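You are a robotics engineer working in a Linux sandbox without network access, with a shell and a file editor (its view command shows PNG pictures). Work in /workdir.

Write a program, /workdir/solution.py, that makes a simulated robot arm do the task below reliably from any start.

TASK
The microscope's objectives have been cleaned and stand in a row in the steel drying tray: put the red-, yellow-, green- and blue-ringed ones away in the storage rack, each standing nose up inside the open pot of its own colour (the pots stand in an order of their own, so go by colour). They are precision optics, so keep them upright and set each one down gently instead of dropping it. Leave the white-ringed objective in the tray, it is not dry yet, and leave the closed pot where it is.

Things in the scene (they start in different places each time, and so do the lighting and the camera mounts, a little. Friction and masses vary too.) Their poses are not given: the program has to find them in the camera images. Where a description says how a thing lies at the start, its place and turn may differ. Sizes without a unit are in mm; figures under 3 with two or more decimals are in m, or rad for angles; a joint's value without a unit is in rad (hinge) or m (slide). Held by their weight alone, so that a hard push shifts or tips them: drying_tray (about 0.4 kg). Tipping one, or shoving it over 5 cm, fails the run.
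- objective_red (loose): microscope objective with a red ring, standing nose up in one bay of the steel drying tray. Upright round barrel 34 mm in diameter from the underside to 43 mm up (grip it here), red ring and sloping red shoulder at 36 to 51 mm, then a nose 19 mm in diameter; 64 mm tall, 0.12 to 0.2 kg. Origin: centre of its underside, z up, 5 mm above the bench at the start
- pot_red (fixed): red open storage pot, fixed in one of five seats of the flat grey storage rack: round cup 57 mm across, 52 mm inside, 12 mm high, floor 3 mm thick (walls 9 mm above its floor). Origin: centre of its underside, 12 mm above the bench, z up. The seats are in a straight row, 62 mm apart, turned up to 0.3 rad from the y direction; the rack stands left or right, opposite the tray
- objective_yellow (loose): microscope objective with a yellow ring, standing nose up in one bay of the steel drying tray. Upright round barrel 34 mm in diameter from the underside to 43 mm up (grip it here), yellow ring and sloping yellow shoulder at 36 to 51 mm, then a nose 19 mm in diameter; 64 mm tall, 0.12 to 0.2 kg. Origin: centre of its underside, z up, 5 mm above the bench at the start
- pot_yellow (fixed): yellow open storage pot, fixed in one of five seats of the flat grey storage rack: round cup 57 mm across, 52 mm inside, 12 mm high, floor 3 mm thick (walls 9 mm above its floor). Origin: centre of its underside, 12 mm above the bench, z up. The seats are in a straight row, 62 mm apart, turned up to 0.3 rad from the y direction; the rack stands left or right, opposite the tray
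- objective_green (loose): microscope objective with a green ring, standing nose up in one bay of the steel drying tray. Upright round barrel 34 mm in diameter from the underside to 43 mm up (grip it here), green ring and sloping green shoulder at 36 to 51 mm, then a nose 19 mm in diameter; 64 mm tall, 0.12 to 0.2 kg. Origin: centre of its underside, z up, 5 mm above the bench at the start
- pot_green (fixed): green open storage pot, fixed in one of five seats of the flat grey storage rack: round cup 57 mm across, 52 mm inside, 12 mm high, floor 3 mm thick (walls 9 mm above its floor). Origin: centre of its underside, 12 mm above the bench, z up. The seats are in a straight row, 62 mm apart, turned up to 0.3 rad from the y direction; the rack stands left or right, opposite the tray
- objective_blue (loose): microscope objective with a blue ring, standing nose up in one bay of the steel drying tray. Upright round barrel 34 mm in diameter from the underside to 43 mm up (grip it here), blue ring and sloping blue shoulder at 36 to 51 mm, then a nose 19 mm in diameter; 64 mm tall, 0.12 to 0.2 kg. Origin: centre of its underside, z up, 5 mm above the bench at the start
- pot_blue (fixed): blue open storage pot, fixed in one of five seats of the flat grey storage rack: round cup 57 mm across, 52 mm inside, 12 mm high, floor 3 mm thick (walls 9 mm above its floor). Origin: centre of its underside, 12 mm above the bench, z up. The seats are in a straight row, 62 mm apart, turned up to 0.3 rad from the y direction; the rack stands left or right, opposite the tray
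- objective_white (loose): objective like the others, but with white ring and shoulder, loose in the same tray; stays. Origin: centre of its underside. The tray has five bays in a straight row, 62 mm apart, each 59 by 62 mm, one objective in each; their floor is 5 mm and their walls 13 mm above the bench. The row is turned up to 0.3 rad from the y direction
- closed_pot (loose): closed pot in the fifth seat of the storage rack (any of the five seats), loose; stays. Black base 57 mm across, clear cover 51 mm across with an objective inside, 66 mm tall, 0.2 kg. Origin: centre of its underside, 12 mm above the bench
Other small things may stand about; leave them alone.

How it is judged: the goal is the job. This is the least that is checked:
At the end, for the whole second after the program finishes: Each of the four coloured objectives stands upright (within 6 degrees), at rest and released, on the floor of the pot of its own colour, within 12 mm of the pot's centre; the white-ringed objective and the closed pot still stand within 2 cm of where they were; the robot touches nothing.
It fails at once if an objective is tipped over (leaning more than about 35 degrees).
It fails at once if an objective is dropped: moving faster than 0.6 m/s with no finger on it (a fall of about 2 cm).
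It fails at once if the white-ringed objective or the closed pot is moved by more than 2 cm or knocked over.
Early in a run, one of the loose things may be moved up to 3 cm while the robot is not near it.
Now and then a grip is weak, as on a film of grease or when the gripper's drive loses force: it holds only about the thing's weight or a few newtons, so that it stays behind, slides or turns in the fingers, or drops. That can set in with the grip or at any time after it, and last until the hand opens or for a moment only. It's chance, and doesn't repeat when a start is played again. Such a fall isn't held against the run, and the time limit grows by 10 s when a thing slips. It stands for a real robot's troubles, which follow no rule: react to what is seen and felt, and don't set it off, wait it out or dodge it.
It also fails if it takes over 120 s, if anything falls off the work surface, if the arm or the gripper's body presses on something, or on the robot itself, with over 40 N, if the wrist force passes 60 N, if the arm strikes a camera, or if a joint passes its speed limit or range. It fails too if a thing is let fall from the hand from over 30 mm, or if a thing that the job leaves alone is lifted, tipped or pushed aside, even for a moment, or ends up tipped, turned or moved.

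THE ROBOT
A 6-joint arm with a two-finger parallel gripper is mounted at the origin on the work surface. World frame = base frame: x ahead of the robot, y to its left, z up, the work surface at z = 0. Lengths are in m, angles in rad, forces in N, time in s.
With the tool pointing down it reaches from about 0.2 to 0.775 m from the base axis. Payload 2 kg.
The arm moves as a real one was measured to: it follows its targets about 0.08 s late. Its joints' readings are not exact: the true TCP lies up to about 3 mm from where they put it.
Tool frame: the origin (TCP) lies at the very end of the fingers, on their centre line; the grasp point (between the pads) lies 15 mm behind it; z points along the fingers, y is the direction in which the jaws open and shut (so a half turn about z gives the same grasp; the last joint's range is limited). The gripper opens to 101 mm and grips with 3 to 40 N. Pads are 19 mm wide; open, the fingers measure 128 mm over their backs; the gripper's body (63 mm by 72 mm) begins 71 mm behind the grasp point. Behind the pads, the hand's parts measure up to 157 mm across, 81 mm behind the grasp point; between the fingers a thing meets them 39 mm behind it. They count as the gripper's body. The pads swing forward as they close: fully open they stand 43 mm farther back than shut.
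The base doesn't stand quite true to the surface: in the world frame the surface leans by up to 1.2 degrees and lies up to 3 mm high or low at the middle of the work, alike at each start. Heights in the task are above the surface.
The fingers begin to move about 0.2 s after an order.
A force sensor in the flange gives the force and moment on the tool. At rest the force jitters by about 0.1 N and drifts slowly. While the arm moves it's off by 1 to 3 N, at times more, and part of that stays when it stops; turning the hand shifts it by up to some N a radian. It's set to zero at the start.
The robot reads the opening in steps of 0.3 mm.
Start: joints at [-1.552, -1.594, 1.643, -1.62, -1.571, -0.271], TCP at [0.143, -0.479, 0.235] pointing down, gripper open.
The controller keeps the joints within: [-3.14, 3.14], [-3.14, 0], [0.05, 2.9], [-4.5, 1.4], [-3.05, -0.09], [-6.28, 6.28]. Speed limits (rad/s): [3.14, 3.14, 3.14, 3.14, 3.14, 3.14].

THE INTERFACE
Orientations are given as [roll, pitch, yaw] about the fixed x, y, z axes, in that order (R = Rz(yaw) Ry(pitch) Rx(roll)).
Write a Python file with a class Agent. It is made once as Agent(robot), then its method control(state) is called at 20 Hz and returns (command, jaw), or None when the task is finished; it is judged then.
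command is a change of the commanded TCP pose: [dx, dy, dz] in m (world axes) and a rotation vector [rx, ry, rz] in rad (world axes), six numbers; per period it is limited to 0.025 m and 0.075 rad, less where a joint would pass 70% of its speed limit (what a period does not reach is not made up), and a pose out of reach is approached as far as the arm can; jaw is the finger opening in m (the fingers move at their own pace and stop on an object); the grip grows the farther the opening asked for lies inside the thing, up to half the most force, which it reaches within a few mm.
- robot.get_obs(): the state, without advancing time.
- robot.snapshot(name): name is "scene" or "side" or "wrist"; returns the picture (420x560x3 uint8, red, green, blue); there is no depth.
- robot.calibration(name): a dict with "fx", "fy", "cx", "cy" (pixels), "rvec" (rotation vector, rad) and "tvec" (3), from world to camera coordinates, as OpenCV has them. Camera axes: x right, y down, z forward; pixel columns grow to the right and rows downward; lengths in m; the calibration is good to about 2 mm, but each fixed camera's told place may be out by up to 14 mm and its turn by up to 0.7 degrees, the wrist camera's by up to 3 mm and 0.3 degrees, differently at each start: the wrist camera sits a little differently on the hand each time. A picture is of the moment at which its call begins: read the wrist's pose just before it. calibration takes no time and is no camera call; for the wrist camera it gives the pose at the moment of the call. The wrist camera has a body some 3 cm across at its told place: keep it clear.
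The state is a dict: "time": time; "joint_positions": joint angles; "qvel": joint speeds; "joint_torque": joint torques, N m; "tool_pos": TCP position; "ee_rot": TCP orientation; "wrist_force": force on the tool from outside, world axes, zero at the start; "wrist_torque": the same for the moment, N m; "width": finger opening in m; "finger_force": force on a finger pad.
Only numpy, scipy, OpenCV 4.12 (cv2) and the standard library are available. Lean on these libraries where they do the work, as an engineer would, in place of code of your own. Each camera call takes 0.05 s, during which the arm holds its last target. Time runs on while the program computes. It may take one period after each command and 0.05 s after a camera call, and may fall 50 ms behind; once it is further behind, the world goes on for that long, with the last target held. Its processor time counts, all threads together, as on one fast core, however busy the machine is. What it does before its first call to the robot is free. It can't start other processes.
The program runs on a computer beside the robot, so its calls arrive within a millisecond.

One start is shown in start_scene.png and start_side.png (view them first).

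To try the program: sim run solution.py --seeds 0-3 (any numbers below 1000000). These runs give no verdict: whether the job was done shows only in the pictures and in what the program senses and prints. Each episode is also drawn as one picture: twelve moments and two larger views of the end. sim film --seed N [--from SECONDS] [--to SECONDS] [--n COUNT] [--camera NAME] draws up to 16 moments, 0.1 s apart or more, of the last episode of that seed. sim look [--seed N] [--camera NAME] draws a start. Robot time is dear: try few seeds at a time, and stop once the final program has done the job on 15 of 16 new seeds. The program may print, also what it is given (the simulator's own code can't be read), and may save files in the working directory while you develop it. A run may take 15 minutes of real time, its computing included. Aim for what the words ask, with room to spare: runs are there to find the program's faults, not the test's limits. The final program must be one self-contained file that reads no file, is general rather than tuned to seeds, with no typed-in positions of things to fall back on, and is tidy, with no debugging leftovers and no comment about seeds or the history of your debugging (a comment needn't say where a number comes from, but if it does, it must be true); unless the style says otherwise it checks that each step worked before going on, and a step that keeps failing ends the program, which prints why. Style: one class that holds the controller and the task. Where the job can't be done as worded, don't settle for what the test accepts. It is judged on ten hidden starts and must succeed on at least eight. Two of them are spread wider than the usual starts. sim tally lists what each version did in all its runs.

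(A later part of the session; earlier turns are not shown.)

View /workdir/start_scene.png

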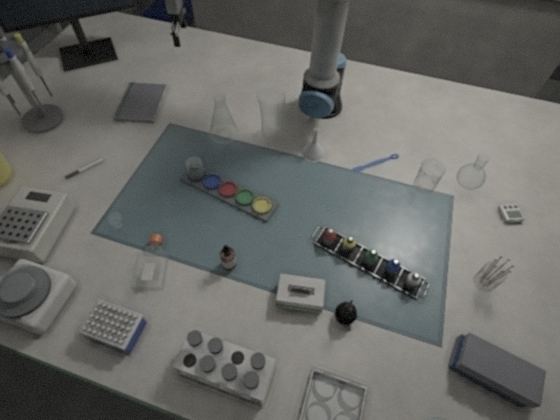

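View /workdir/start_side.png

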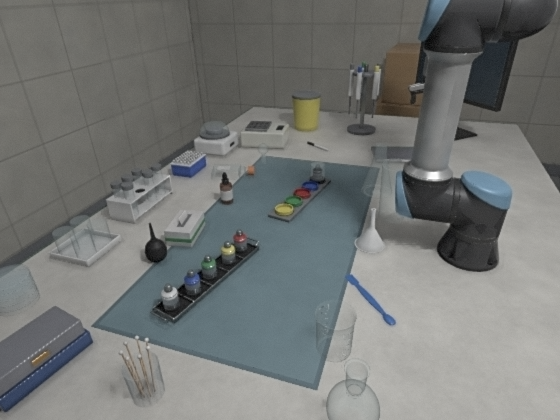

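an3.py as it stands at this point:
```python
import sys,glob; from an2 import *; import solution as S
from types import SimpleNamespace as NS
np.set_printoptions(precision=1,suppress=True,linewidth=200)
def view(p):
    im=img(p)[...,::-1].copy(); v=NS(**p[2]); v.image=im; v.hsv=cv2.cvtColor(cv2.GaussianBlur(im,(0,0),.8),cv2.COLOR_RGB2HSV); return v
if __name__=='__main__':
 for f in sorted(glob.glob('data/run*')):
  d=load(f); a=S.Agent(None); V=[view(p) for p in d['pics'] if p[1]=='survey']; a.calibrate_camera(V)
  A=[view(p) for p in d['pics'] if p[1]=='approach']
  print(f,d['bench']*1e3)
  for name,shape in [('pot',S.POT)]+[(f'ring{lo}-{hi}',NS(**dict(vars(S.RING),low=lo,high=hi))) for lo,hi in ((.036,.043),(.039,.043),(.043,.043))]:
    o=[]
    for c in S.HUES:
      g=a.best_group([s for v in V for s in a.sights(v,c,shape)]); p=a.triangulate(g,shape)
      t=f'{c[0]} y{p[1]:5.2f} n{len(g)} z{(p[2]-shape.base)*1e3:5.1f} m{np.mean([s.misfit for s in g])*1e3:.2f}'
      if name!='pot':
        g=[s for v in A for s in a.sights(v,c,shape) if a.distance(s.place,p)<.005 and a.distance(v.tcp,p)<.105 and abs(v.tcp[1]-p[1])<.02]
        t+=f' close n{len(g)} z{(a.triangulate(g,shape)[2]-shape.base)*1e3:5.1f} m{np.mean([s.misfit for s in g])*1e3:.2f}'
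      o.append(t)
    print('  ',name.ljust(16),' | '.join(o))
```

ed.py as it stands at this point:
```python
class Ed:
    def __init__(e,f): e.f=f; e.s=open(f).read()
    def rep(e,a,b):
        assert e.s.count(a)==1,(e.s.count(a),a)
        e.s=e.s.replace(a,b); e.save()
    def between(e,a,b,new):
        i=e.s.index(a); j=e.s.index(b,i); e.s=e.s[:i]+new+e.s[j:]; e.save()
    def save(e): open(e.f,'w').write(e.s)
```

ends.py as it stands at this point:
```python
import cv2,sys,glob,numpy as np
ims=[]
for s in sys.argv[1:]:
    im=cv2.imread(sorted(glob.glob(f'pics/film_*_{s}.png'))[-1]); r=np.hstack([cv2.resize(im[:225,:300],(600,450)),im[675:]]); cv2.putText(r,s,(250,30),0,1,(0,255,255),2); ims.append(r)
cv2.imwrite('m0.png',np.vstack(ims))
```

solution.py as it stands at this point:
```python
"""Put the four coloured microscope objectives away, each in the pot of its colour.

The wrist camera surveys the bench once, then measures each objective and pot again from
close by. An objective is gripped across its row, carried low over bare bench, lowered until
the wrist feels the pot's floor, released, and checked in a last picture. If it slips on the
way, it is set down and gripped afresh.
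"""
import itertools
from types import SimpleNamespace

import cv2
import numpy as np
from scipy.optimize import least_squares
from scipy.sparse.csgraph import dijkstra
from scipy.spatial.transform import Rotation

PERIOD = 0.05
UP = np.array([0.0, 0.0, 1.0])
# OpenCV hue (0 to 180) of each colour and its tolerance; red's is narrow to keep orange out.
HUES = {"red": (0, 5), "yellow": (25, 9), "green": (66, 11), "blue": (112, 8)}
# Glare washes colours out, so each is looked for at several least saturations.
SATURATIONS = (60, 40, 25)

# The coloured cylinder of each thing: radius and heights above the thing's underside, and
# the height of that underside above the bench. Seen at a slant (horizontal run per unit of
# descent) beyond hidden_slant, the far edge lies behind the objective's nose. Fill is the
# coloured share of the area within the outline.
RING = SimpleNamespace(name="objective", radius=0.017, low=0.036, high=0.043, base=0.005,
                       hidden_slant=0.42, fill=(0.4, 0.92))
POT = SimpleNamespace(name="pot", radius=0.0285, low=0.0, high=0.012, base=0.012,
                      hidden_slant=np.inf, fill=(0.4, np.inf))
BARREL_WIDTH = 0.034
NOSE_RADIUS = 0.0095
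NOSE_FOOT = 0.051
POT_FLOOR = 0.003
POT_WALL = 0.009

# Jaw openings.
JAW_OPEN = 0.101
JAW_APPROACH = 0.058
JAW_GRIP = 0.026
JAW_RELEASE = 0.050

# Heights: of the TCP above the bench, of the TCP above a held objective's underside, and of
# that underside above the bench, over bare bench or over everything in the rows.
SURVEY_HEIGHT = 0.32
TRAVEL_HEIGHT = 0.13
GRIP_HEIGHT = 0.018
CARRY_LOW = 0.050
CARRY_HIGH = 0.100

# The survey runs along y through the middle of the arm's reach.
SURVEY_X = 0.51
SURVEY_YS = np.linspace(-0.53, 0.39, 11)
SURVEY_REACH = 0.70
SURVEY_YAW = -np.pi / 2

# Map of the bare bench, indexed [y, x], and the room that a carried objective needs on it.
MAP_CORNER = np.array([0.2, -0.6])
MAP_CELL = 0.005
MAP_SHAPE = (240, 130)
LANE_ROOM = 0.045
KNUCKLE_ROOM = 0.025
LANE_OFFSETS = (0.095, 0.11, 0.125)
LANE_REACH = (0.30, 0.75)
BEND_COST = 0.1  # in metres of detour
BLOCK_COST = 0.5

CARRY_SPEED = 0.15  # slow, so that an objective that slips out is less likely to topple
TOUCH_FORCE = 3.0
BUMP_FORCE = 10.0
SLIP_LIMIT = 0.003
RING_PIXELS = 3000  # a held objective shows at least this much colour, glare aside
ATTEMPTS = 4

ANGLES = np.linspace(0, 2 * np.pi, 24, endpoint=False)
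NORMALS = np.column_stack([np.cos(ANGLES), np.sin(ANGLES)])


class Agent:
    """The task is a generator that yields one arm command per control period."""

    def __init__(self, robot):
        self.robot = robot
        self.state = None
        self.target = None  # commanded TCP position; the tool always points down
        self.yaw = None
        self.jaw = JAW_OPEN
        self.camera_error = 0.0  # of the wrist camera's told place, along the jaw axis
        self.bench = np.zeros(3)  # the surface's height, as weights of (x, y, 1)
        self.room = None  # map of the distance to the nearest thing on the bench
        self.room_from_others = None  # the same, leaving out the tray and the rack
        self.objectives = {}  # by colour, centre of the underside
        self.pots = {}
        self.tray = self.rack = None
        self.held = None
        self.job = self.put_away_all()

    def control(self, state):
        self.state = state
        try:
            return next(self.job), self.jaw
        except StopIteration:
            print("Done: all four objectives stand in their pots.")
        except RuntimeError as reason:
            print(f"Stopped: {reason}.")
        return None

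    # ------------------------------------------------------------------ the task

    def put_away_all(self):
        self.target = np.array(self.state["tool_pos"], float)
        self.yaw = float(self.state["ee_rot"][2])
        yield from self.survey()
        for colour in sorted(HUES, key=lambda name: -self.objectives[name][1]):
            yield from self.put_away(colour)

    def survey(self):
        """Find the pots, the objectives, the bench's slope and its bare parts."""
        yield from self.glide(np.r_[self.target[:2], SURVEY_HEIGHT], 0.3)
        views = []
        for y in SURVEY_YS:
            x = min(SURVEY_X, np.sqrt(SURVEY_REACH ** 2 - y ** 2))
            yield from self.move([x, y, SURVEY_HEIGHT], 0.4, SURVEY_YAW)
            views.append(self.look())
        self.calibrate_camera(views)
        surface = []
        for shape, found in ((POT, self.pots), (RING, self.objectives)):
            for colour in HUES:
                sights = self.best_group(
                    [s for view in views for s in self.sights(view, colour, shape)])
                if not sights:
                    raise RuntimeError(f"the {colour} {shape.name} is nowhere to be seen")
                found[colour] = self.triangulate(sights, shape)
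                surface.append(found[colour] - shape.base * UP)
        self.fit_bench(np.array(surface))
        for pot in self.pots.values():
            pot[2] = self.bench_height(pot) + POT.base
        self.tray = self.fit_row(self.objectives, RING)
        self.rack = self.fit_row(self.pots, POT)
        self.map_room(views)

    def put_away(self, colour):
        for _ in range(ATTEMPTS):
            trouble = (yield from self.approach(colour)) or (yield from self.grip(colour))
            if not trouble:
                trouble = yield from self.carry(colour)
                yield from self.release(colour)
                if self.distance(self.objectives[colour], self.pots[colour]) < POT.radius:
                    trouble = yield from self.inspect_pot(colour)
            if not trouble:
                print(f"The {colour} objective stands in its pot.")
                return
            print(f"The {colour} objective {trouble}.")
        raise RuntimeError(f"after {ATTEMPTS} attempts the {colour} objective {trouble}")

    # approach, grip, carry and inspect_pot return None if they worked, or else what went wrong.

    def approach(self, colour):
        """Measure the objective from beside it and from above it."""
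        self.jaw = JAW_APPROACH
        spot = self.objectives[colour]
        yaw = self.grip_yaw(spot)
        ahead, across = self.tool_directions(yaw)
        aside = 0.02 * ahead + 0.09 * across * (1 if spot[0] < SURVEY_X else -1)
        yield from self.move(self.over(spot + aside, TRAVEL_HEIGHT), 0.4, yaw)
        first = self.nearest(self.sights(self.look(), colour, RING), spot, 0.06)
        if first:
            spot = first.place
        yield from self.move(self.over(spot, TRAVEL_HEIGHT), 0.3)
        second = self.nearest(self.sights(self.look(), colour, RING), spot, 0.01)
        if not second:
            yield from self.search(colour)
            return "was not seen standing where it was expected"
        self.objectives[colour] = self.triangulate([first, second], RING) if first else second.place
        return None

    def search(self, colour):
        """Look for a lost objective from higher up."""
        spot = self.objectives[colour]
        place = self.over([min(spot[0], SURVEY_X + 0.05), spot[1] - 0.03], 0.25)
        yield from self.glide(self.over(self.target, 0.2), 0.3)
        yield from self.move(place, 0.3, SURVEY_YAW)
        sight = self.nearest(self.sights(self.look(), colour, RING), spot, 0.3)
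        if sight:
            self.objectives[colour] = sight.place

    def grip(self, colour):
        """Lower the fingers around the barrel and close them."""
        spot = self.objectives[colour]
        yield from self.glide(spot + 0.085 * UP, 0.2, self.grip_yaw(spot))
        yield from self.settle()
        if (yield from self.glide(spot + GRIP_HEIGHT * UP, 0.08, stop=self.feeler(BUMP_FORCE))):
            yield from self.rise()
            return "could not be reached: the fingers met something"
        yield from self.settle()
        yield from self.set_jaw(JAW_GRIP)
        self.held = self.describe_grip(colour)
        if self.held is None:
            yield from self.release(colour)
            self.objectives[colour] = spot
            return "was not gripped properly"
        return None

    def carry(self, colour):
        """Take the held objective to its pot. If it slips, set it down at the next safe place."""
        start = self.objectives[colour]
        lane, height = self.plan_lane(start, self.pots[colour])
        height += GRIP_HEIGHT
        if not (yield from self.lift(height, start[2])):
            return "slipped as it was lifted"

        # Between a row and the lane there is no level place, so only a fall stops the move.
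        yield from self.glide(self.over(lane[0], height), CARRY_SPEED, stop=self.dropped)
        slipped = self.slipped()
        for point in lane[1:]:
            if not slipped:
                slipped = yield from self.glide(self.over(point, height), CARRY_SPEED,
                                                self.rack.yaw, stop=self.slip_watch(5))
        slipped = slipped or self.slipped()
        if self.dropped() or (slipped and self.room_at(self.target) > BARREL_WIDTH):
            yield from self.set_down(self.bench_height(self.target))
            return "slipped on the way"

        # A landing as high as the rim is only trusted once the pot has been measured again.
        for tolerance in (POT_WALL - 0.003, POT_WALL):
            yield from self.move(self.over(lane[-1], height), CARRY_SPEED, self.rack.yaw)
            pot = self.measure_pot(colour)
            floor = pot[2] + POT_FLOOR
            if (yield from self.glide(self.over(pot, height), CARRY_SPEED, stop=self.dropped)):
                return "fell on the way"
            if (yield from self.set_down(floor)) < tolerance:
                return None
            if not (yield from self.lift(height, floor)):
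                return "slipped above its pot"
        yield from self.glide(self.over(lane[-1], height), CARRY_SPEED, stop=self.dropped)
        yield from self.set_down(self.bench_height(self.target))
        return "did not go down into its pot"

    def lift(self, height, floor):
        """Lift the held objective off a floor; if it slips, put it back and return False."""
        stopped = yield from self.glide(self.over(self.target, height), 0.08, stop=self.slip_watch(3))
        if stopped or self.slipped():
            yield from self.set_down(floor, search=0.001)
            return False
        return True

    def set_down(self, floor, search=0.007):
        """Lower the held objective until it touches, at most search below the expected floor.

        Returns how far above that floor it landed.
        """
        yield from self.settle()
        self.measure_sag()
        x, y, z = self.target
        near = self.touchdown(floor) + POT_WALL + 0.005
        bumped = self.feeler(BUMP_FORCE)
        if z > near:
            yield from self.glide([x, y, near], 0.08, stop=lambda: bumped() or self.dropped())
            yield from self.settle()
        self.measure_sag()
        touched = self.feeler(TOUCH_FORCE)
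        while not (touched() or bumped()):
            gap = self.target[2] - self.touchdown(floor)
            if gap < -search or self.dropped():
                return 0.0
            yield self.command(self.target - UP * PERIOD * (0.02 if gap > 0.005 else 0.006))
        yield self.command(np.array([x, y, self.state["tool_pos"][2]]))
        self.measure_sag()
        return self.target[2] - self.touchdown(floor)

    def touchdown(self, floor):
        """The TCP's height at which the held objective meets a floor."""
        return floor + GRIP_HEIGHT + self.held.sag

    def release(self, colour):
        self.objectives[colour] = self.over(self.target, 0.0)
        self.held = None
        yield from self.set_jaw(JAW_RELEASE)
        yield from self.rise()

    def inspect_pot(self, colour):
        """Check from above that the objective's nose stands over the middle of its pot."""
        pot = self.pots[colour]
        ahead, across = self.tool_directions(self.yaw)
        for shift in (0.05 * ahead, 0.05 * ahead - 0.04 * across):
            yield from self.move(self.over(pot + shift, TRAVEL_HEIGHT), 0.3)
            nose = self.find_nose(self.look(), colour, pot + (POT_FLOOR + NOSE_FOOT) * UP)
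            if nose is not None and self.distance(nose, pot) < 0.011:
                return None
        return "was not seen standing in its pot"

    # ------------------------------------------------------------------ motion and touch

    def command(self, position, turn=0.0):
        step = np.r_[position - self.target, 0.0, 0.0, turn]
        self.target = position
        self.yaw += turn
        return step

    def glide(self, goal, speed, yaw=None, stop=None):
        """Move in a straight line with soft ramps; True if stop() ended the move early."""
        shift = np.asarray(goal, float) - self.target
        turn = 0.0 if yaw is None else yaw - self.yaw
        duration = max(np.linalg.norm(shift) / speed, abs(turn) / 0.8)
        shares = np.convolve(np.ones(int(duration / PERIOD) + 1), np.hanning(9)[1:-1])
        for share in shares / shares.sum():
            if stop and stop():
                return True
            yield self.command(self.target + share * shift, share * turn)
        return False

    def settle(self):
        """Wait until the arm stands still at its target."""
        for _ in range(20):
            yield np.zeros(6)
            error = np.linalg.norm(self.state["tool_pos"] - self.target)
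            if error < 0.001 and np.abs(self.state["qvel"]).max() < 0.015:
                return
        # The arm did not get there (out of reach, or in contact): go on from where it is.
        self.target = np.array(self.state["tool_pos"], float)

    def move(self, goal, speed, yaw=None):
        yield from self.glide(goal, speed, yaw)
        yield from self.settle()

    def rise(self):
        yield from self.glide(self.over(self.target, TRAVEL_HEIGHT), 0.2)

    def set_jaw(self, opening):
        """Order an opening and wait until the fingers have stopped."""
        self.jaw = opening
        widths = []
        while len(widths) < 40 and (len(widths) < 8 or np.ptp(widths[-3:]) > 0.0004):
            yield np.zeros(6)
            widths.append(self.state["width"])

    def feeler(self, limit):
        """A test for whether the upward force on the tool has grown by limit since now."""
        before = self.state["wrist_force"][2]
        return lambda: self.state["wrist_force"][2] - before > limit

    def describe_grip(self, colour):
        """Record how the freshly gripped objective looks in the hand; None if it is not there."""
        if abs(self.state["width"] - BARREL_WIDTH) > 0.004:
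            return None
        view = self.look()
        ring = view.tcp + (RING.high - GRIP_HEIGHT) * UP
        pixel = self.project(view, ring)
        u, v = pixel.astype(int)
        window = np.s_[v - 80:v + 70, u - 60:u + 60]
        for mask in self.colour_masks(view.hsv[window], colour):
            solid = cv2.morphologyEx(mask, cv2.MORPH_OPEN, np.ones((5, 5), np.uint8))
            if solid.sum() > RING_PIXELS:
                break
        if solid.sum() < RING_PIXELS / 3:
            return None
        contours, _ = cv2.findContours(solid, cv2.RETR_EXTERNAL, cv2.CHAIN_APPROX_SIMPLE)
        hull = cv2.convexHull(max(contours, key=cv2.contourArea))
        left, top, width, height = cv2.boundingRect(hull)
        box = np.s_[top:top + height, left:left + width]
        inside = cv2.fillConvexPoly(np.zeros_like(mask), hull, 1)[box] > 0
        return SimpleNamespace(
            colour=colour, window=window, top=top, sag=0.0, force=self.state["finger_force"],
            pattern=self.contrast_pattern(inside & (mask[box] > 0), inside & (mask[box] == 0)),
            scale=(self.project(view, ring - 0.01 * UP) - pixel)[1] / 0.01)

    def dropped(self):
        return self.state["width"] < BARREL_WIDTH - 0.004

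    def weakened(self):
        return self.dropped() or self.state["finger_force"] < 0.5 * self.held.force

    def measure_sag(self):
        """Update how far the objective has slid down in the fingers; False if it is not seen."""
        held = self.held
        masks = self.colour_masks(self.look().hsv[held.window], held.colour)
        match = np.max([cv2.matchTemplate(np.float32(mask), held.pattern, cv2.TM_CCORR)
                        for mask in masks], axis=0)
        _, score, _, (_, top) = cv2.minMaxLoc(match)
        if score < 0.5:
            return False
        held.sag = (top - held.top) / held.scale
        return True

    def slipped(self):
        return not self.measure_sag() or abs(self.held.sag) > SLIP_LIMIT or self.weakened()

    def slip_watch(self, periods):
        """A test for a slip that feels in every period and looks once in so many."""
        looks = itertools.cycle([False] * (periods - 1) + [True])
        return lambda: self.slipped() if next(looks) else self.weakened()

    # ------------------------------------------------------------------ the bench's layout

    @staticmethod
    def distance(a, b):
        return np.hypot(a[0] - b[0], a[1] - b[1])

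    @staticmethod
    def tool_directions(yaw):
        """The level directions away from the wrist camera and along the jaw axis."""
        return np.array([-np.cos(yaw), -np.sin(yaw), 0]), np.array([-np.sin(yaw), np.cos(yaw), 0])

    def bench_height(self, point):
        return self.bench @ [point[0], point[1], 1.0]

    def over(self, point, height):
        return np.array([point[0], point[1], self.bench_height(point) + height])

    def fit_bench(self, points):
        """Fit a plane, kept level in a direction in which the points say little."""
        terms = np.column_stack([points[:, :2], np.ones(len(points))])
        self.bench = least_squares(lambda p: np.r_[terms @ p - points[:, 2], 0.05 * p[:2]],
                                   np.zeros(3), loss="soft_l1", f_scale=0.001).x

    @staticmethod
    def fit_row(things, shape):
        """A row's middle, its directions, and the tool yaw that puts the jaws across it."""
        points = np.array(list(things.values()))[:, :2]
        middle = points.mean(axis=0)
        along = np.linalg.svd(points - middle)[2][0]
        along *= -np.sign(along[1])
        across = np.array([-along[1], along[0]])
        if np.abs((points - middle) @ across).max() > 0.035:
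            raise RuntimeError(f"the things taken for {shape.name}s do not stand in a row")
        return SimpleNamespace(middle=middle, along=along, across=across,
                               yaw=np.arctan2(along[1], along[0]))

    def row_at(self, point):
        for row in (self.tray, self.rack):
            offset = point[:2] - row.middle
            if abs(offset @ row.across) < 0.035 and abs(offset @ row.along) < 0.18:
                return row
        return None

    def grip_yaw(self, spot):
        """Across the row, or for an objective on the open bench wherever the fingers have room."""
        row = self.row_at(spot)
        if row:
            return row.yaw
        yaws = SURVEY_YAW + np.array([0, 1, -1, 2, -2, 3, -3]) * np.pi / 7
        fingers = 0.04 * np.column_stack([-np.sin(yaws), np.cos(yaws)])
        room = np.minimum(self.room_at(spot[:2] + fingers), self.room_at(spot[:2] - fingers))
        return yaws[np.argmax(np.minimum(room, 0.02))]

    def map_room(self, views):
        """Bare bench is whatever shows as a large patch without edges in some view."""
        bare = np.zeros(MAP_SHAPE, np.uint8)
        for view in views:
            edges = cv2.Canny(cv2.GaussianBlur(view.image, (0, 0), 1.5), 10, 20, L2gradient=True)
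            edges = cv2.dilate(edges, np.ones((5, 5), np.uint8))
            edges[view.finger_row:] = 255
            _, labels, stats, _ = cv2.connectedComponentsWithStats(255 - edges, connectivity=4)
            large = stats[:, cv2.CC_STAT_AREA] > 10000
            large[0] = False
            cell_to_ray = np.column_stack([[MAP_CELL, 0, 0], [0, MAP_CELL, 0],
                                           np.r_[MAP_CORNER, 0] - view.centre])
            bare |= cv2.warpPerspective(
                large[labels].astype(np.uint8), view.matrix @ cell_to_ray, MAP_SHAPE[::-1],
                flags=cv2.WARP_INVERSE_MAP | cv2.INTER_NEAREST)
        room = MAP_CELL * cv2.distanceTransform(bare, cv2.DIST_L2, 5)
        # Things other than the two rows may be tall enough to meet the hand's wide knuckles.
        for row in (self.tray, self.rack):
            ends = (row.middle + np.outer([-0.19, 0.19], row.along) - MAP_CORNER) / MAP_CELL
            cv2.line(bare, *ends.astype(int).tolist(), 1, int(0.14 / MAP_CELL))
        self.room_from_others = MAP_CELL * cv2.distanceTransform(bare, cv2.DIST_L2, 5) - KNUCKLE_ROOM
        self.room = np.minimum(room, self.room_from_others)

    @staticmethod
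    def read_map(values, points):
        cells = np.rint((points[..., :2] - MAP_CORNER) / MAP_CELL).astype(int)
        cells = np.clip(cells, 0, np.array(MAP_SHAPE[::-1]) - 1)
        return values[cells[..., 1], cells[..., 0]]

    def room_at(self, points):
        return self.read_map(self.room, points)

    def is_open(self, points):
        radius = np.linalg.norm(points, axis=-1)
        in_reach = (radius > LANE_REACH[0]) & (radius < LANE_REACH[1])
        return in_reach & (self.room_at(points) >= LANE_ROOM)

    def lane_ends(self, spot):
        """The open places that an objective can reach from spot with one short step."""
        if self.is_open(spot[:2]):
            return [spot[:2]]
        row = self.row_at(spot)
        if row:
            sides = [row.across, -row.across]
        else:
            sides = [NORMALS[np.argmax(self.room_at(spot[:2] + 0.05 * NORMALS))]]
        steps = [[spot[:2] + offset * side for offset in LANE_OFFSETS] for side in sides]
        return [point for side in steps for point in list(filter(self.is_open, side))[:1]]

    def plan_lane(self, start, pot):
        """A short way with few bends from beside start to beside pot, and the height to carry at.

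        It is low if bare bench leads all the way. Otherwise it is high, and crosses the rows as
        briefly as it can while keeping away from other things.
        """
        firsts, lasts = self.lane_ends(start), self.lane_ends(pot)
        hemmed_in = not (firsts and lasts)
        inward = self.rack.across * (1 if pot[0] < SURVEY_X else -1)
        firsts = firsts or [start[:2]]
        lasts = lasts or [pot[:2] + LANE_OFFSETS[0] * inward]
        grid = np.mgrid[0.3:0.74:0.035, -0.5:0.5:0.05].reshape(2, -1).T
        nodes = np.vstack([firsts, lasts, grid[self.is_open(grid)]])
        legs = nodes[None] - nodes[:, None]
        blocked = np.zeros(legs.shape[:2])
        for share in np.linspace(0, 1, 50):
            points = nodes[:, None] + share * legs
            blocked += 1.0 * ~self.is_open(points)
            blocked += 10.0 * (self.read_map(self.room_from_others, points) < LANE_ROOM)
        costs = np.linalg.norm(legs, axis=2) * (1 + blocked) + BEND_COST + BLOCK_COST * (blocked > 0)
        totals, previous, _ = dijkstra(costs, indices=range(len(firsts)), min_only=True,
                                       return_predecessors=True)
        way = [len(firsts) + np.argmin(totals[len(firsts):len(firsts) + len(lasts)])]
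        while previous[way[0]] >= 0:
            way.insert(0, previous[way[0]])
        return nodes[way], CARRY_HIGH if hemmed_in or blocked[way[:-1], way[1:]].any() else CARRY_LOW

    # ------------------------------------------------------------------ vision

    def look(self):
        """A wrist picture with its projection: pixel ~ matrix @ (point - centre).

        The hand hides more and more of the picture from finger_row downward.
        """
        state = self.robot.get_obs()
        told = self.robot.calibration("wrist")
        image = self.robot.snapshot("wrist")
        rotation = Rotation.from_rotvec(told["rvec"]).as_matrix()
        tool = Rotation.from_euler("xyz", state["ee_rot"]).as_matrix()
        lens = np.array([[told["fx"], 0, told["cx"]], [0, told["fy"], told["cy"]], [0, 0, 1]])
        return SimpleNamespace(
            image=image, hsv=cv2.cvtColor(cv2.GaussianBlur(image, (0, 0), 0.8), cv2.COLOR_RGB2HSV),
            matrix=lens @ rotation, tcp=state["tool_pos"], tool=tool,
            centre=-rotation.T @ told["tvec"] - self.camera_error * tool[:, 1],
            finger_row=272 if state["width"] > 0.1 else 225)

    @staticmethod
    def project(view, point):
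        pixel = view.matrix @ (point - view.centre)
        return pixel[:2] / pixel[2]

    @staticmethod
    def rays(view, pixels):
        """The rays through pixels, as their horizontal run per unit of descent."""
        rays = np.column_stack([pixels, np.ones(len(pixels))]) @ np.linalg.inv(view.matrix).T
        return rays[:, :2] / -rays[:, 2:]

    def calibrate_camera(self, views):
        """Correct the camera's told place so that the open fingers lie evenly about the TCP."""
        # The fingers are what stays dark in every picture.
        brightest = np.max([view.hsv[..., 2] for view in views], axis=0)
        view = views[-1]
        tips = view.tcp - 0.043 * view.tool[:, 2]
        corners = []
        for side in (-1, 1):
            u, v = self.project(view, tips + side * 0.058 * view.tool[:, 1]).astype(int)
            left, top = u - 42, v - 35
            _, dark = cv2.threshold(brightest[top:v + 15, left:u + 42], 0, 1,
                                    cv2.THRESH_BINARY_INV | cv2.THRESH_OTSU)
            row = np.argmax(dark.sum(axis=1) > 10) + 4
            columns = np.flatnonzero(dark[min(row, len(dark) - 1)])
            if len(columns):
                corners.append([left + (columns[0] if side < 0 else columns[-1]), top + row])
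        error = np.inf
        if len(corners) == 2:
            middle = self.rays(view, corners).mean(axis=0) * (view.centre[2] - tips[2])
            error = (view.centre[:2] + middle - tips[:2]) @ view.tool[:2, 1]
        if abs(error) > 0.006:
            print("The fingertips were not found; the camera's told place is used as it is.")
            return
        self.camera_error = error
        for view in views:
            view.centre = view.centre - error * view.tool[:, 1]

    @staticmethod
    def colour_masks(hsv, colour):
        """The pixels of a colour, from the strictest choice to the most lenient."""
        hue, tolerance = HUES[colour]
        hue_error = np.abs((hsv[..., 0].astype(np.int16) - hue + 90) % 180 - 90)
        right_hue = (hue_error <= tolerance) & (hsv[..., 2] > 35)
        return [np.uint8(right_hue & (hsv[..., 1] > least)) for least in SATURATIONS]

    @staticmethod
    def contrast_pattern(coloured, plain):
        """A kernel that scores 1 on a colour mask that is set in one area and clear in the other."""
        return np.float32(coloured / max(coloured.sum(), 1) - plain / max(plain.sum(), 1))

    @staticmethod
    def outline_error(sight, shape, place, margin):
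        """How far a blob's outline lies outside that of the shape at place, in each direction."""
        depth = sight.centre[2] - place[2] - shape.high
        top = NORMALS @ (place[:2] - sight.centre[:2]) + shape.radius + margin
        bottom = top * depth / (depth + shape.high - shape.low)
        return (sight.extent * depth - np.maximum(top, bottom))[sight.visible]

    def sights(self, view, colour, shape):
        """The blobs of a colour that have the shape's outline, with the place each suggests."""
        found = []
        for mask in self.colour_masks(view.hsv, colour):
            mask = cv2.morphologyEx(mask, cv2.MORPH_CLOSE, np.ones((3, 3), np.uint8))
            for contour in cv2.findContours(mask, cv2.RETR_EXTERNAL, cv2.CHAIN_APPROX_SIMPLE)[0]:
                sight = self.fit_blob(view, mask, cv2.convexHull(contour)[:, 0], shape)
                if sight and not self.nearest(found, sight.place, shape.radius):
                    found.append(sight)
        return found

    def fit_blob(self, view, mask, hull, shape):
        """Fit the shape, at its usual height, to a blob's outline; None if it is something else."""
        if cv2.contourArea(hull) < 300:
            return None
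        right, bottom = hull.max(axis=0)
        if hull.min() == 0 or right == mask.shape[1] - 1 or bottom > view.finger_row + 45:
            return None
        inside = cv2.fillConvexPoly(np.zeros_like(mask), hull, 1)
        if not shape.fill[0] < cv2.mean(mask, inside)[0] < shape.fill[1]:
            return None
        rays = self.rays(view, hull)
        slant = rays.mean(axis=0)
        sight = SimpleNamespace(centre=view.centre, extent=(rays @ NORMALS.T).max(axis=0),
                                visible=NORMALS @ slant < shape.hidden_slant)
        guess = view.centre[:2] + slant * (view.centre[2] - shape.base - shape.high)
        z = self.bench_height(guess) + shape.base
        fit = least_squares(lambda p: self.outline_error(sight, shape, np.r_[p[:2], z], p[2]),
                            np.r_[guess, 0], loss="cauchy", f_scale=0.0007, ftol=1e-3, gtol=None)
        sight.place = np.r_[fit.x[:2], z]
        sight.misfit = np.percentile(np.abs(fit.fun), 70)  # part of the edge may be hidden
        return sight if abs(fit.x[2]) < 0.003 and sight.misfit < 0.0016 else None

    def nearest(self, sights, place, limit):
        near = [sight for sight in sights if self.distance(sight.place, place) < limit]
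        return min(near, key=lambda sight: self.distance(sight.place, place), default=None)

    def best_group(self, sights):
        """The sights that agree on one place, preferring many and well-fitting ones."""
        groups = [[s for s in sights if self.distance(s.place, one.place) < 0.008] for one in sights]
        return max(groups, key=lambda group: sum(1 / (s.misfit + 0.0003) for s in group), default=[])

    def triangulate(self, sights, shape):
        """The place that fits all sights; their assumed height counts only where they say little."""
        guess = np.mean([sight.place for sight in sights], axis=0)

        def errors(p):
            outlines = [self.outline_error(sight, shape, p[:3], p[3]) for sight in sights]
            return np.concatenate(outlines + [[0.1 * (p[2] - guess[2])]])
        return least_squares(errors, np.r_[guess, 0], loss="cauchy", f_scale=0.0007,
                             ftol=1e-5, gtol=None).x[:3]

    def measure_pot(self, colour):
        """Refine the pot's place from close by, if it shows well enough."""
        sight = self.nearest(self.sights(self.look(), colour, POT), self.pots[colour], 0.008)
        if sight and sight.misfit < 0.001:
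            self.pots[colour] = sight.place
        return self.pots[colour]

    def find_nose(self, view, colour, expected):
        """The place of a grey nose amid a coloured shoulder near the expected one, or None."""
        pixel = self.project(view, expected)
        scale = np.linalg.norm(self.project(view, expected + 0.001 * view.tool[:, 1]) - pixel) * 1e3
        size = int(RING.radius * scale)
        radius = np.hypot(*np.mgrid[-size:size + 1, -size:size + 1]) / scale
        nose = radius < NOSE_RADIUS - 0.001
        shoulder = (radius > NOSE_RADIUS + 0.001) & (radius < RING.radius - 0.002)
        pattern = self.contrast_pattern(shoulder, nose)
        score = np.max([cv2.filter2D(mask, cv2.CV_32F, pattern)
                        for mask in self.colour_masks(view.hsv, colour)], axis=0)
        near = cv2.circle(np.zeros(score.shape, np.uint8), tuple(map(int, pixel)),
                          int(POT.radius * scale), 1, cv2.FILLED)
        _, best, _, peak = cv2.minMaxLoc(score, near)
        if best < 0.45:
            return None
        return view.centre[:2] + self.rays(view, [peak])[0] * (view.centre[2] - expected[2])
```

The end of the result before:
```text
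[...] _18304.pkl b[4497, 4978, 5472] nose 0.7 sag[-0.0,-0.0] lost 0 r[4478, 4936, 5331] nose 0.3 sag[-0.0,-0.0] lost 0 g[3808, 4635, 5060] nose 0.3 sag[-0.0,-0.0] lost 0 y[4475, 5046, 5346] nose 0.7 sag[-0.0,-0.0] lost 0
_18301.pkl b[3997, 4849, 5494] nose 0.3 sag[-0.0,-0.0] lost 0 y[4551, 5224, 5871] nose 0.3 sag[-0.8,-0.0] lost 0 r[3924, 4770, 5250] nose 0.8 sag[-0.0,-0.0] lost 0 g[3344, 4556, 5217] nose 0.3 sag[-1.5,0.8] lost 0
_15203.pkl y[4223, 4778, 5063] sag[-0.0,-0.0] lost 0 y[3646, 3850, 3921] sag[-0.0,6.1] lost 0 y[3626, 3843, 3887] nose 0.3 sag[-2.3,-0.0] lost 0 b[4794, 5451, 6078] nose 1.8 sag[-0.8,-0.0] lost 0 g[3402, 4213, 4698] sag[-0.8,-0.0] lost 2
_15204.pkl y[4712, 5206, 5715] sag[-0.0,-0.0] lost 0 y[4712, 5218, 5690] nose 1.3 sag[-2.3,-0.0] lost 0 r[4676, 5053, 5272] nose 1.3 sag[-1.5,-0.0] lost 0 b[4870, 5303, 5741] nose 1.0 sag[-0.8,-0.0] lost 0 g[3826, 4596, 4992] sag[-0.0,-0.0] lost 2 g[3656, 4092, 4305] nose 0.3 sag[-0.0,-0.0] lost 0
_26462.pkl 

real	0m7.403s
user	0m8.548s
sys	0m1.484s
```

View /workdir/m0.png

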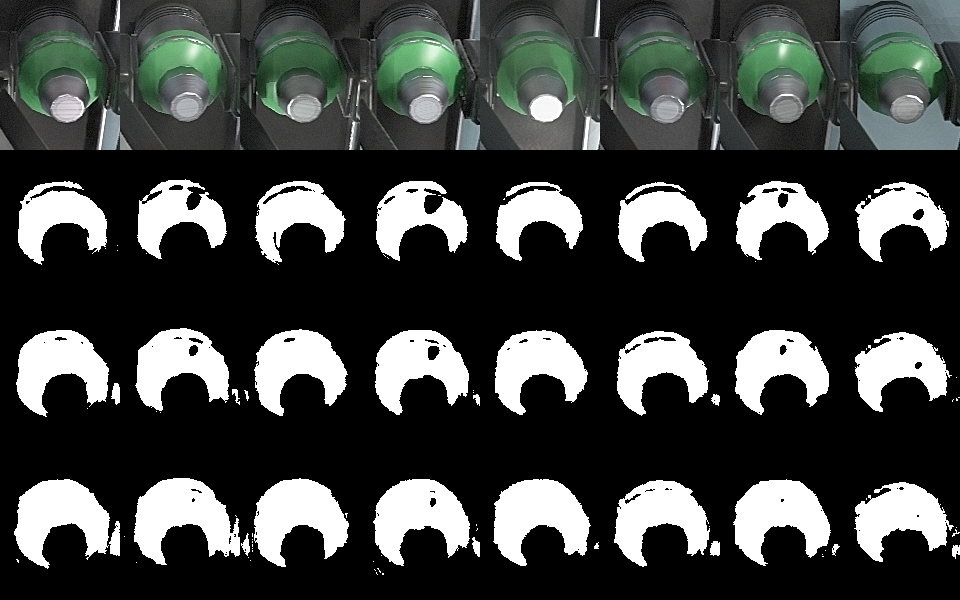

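```bash
cd /workdir; cat > an11.py <<'E'
from an3 import *
RES=[[],[]]; E=[]
for f in sorted(glob.glob('data/run*')+glob.glob('old/run*')):
  d=load(f); a=S.Agent(None); V=[view(p) for p in d['pics'] if p[1]=='survey']; a.calibrate_camera(V); sur=[]
  A=[view(p) for p in d['pics'] if p[1]=='approach']
  for k,(shape,found) in enumerate(((S.POT,a.pots),(S.RING,a.objectives))):
    for c in S.HUES:
      found[c]=a.triangulate(a.best_group([s for v in V for s in a.sights(v,c,shape)]),shape); sur.append(found[c]-shape.base*S.UP)
    z=np.array([p[2] for p in found.values()]); RES[k]+=list(z-z.mean())
  a.fit_bench(np.array(sur)); L=d['log']; e=[]
  for i in range(1,len(L)):
    if L[i][2].startswith('carry') and L[i-1][2].startswith('grip'): g=L[i-1][0]['tool_pos']; tg=L[i][0]['time']
    if L[i][2].startswith('release') and L[i-1][2].startswith('carry'):
      r=L[i-1][1]; c=min(S.HUES,key=lambda c:a.distance(a.pots[c],r))
      if a.distance(a.pots[c],r)>.01: continue
      two=[view(p) for p in d['pics'] if p[1]=='approach' and p[0]<tg][-2:]
      ss=[s for v in two for s in a.sights(v,c,S.RING) if a.distance(s.place,g)<.008]
      e.append(r[2]-g[2]-(a.bench_height(r)+.015-a.triangulate(ss,S.RING)[2]))
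  E+=e
print('z scatter',np.std(RES[0])*1e3,np.std(RES[1])*1e3,'landing',np.mean(E)*1e3,np.std(E)*1e3,min(E)*1e3,max(E)*1e3,len(E))
E
python3 an11.py; cp solution.py old/v2.py; python3 - <<'E'
from ed import Ed
e=Ed('solution.py')
e.rep("        sight.place = np.r_[fit.x[:2], z]\n","        sight.place = np.r_[fit.x[:2], z]\n        sight.margin = fit.x[2]\n")
e.rep("abs(fit.x[2]) < 0.003","abs(sight.margin) < 0.003")
e.rep("[self.outline_error(sight, shape, p[:3], p[3]) for sight in sights]","[self.outline_error(s, shape, p[:3], s.margin + p[3]) for s in sights]")
E
python3 an11.py
```

```text
z scatter 1.4443688241123969 1.6585388766960103 landing 1.145689670510724 1.6465141428584336 -2.4165196895421306 5.726265500493583 46
z scatter 1.5631832231839475 1.6178128251147386 landing 0.7792419372751593 1.7836110091754807 -3.5738762755077937 5.97096985610812 46
```

```bash
cd /workdir; cp old/v2.py solution.py; md5sum solution.py; sim run solution.py --seeds 106,200-202 2>&1 | grep -v -e "stands in its pot" -e drawn -e printed; python3 ends.py 106 200 201 202
```

View /workdir/m0.png

```text
18e5288343e926c5c31256b6d4df8d00  solution.py
seed 106: ran (90.29 s, 0.44 s of it while the program computed)
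  peaks (forces smoothed over 0.04 s; joint_speed as a share of its limit): {'wrist_N': 4.28, 'joint_speed': 0.37}
    Done: all four objectives stand in their pots.
seed 200: ran (77.19 s, 0.49 s of it while the program computed)
  peaks (forces smoothed over 0.04 s; joint_speed as a share of its limit): {'wrist_N': 8.18, 'joint_speed': 0.37}
    Done: all four objectives stand in their pots.
seed 201: ran (78.1 s, 0.5 s of it while the program computed)
  peaks (forces smoothed over 0.04 s; joint_speed as a share of its limit): {'wrist_N': 5.14, 'joint_speed': 0.43}
    Done: all four objectives stand in their pots.
seed 202: ran (84.33 s, 0.47 s of it while the program computed)
  peaks (forces smoothed over 0.04 s; joint_speed as a share of its limit): {'wrist_N': 4.71, 'joint_speed': 0.37}
    Done: all four objectives stand in their pots.
4 run
```

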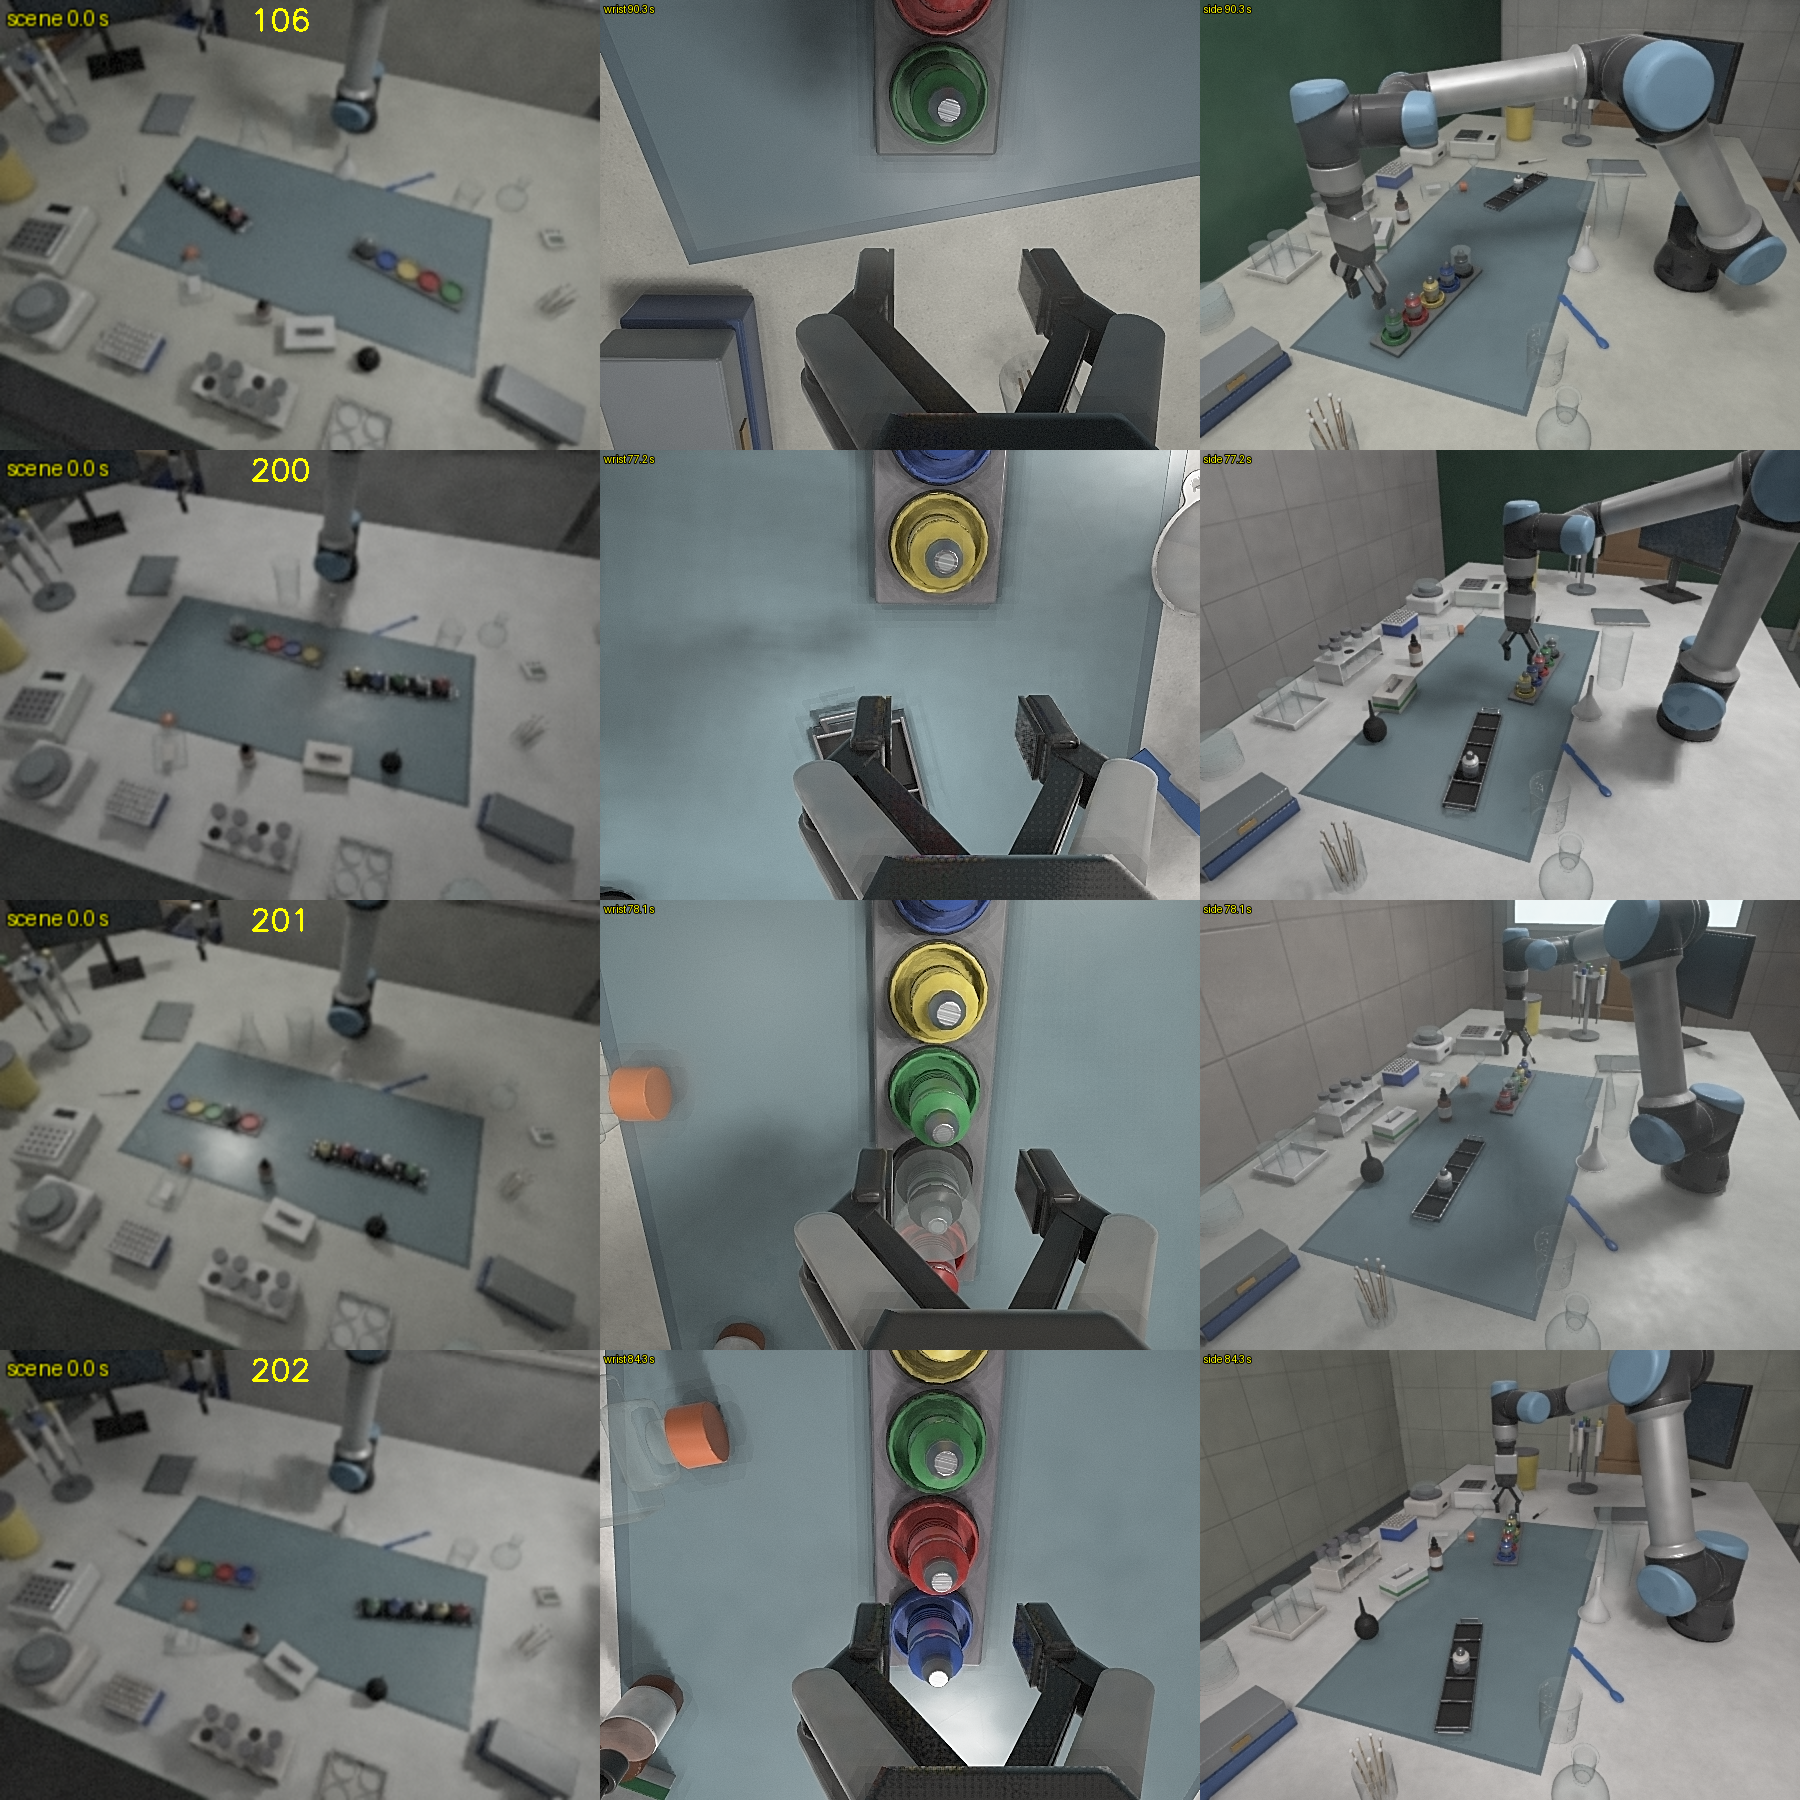

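```bash
cd /workdir; sim run solution.py --seeds 203-206 2>&1 | grep -v -e "stands in its pot" -e drawn -e printed; python3 ends.py 203 204 205 206
```

View /workdir/m0.png

```text
seed 203: ran (76.88 s, 0.53 s of it while the program computed)
  peaks (forces smoothed over 0.04 s; joint_speed as a share of its limit): {'wrist_N': 6.12, 'joint_speed': 0.45}
    Done: all four objectives stand in their pots.
seed 204: ran (84.99 s, 0.49 s of it while the program computed)
  peaks (forces smoothed over 0.04 s; joint_speed as a share of its limit): {'wrist_N': 5.06, 'joint_speed': 0.37}
    Done: all four objectives stand in their pots.
seed 205: ran (83.14 s, 0.54 s of it while the program computed)
  peaks (forces smoothed over 0.04 s; joint_speed as a share of its limit): {'wrist_N': 6.12, 'joint_speed': 0.37}
    Done: all four objectives stand in their pots.
seed 206: ran (79.8 s, 0.5 s of it while the program computed)
  peaks (forces smoothed over 0.04 s; joint_speed as a share of its limit): {'wrist_N': 5.76, 'joint_speed': 0.49}
    The blue objective slipped as it was lifted.
    Done: all four objectives stand in their pots.
4 run
```

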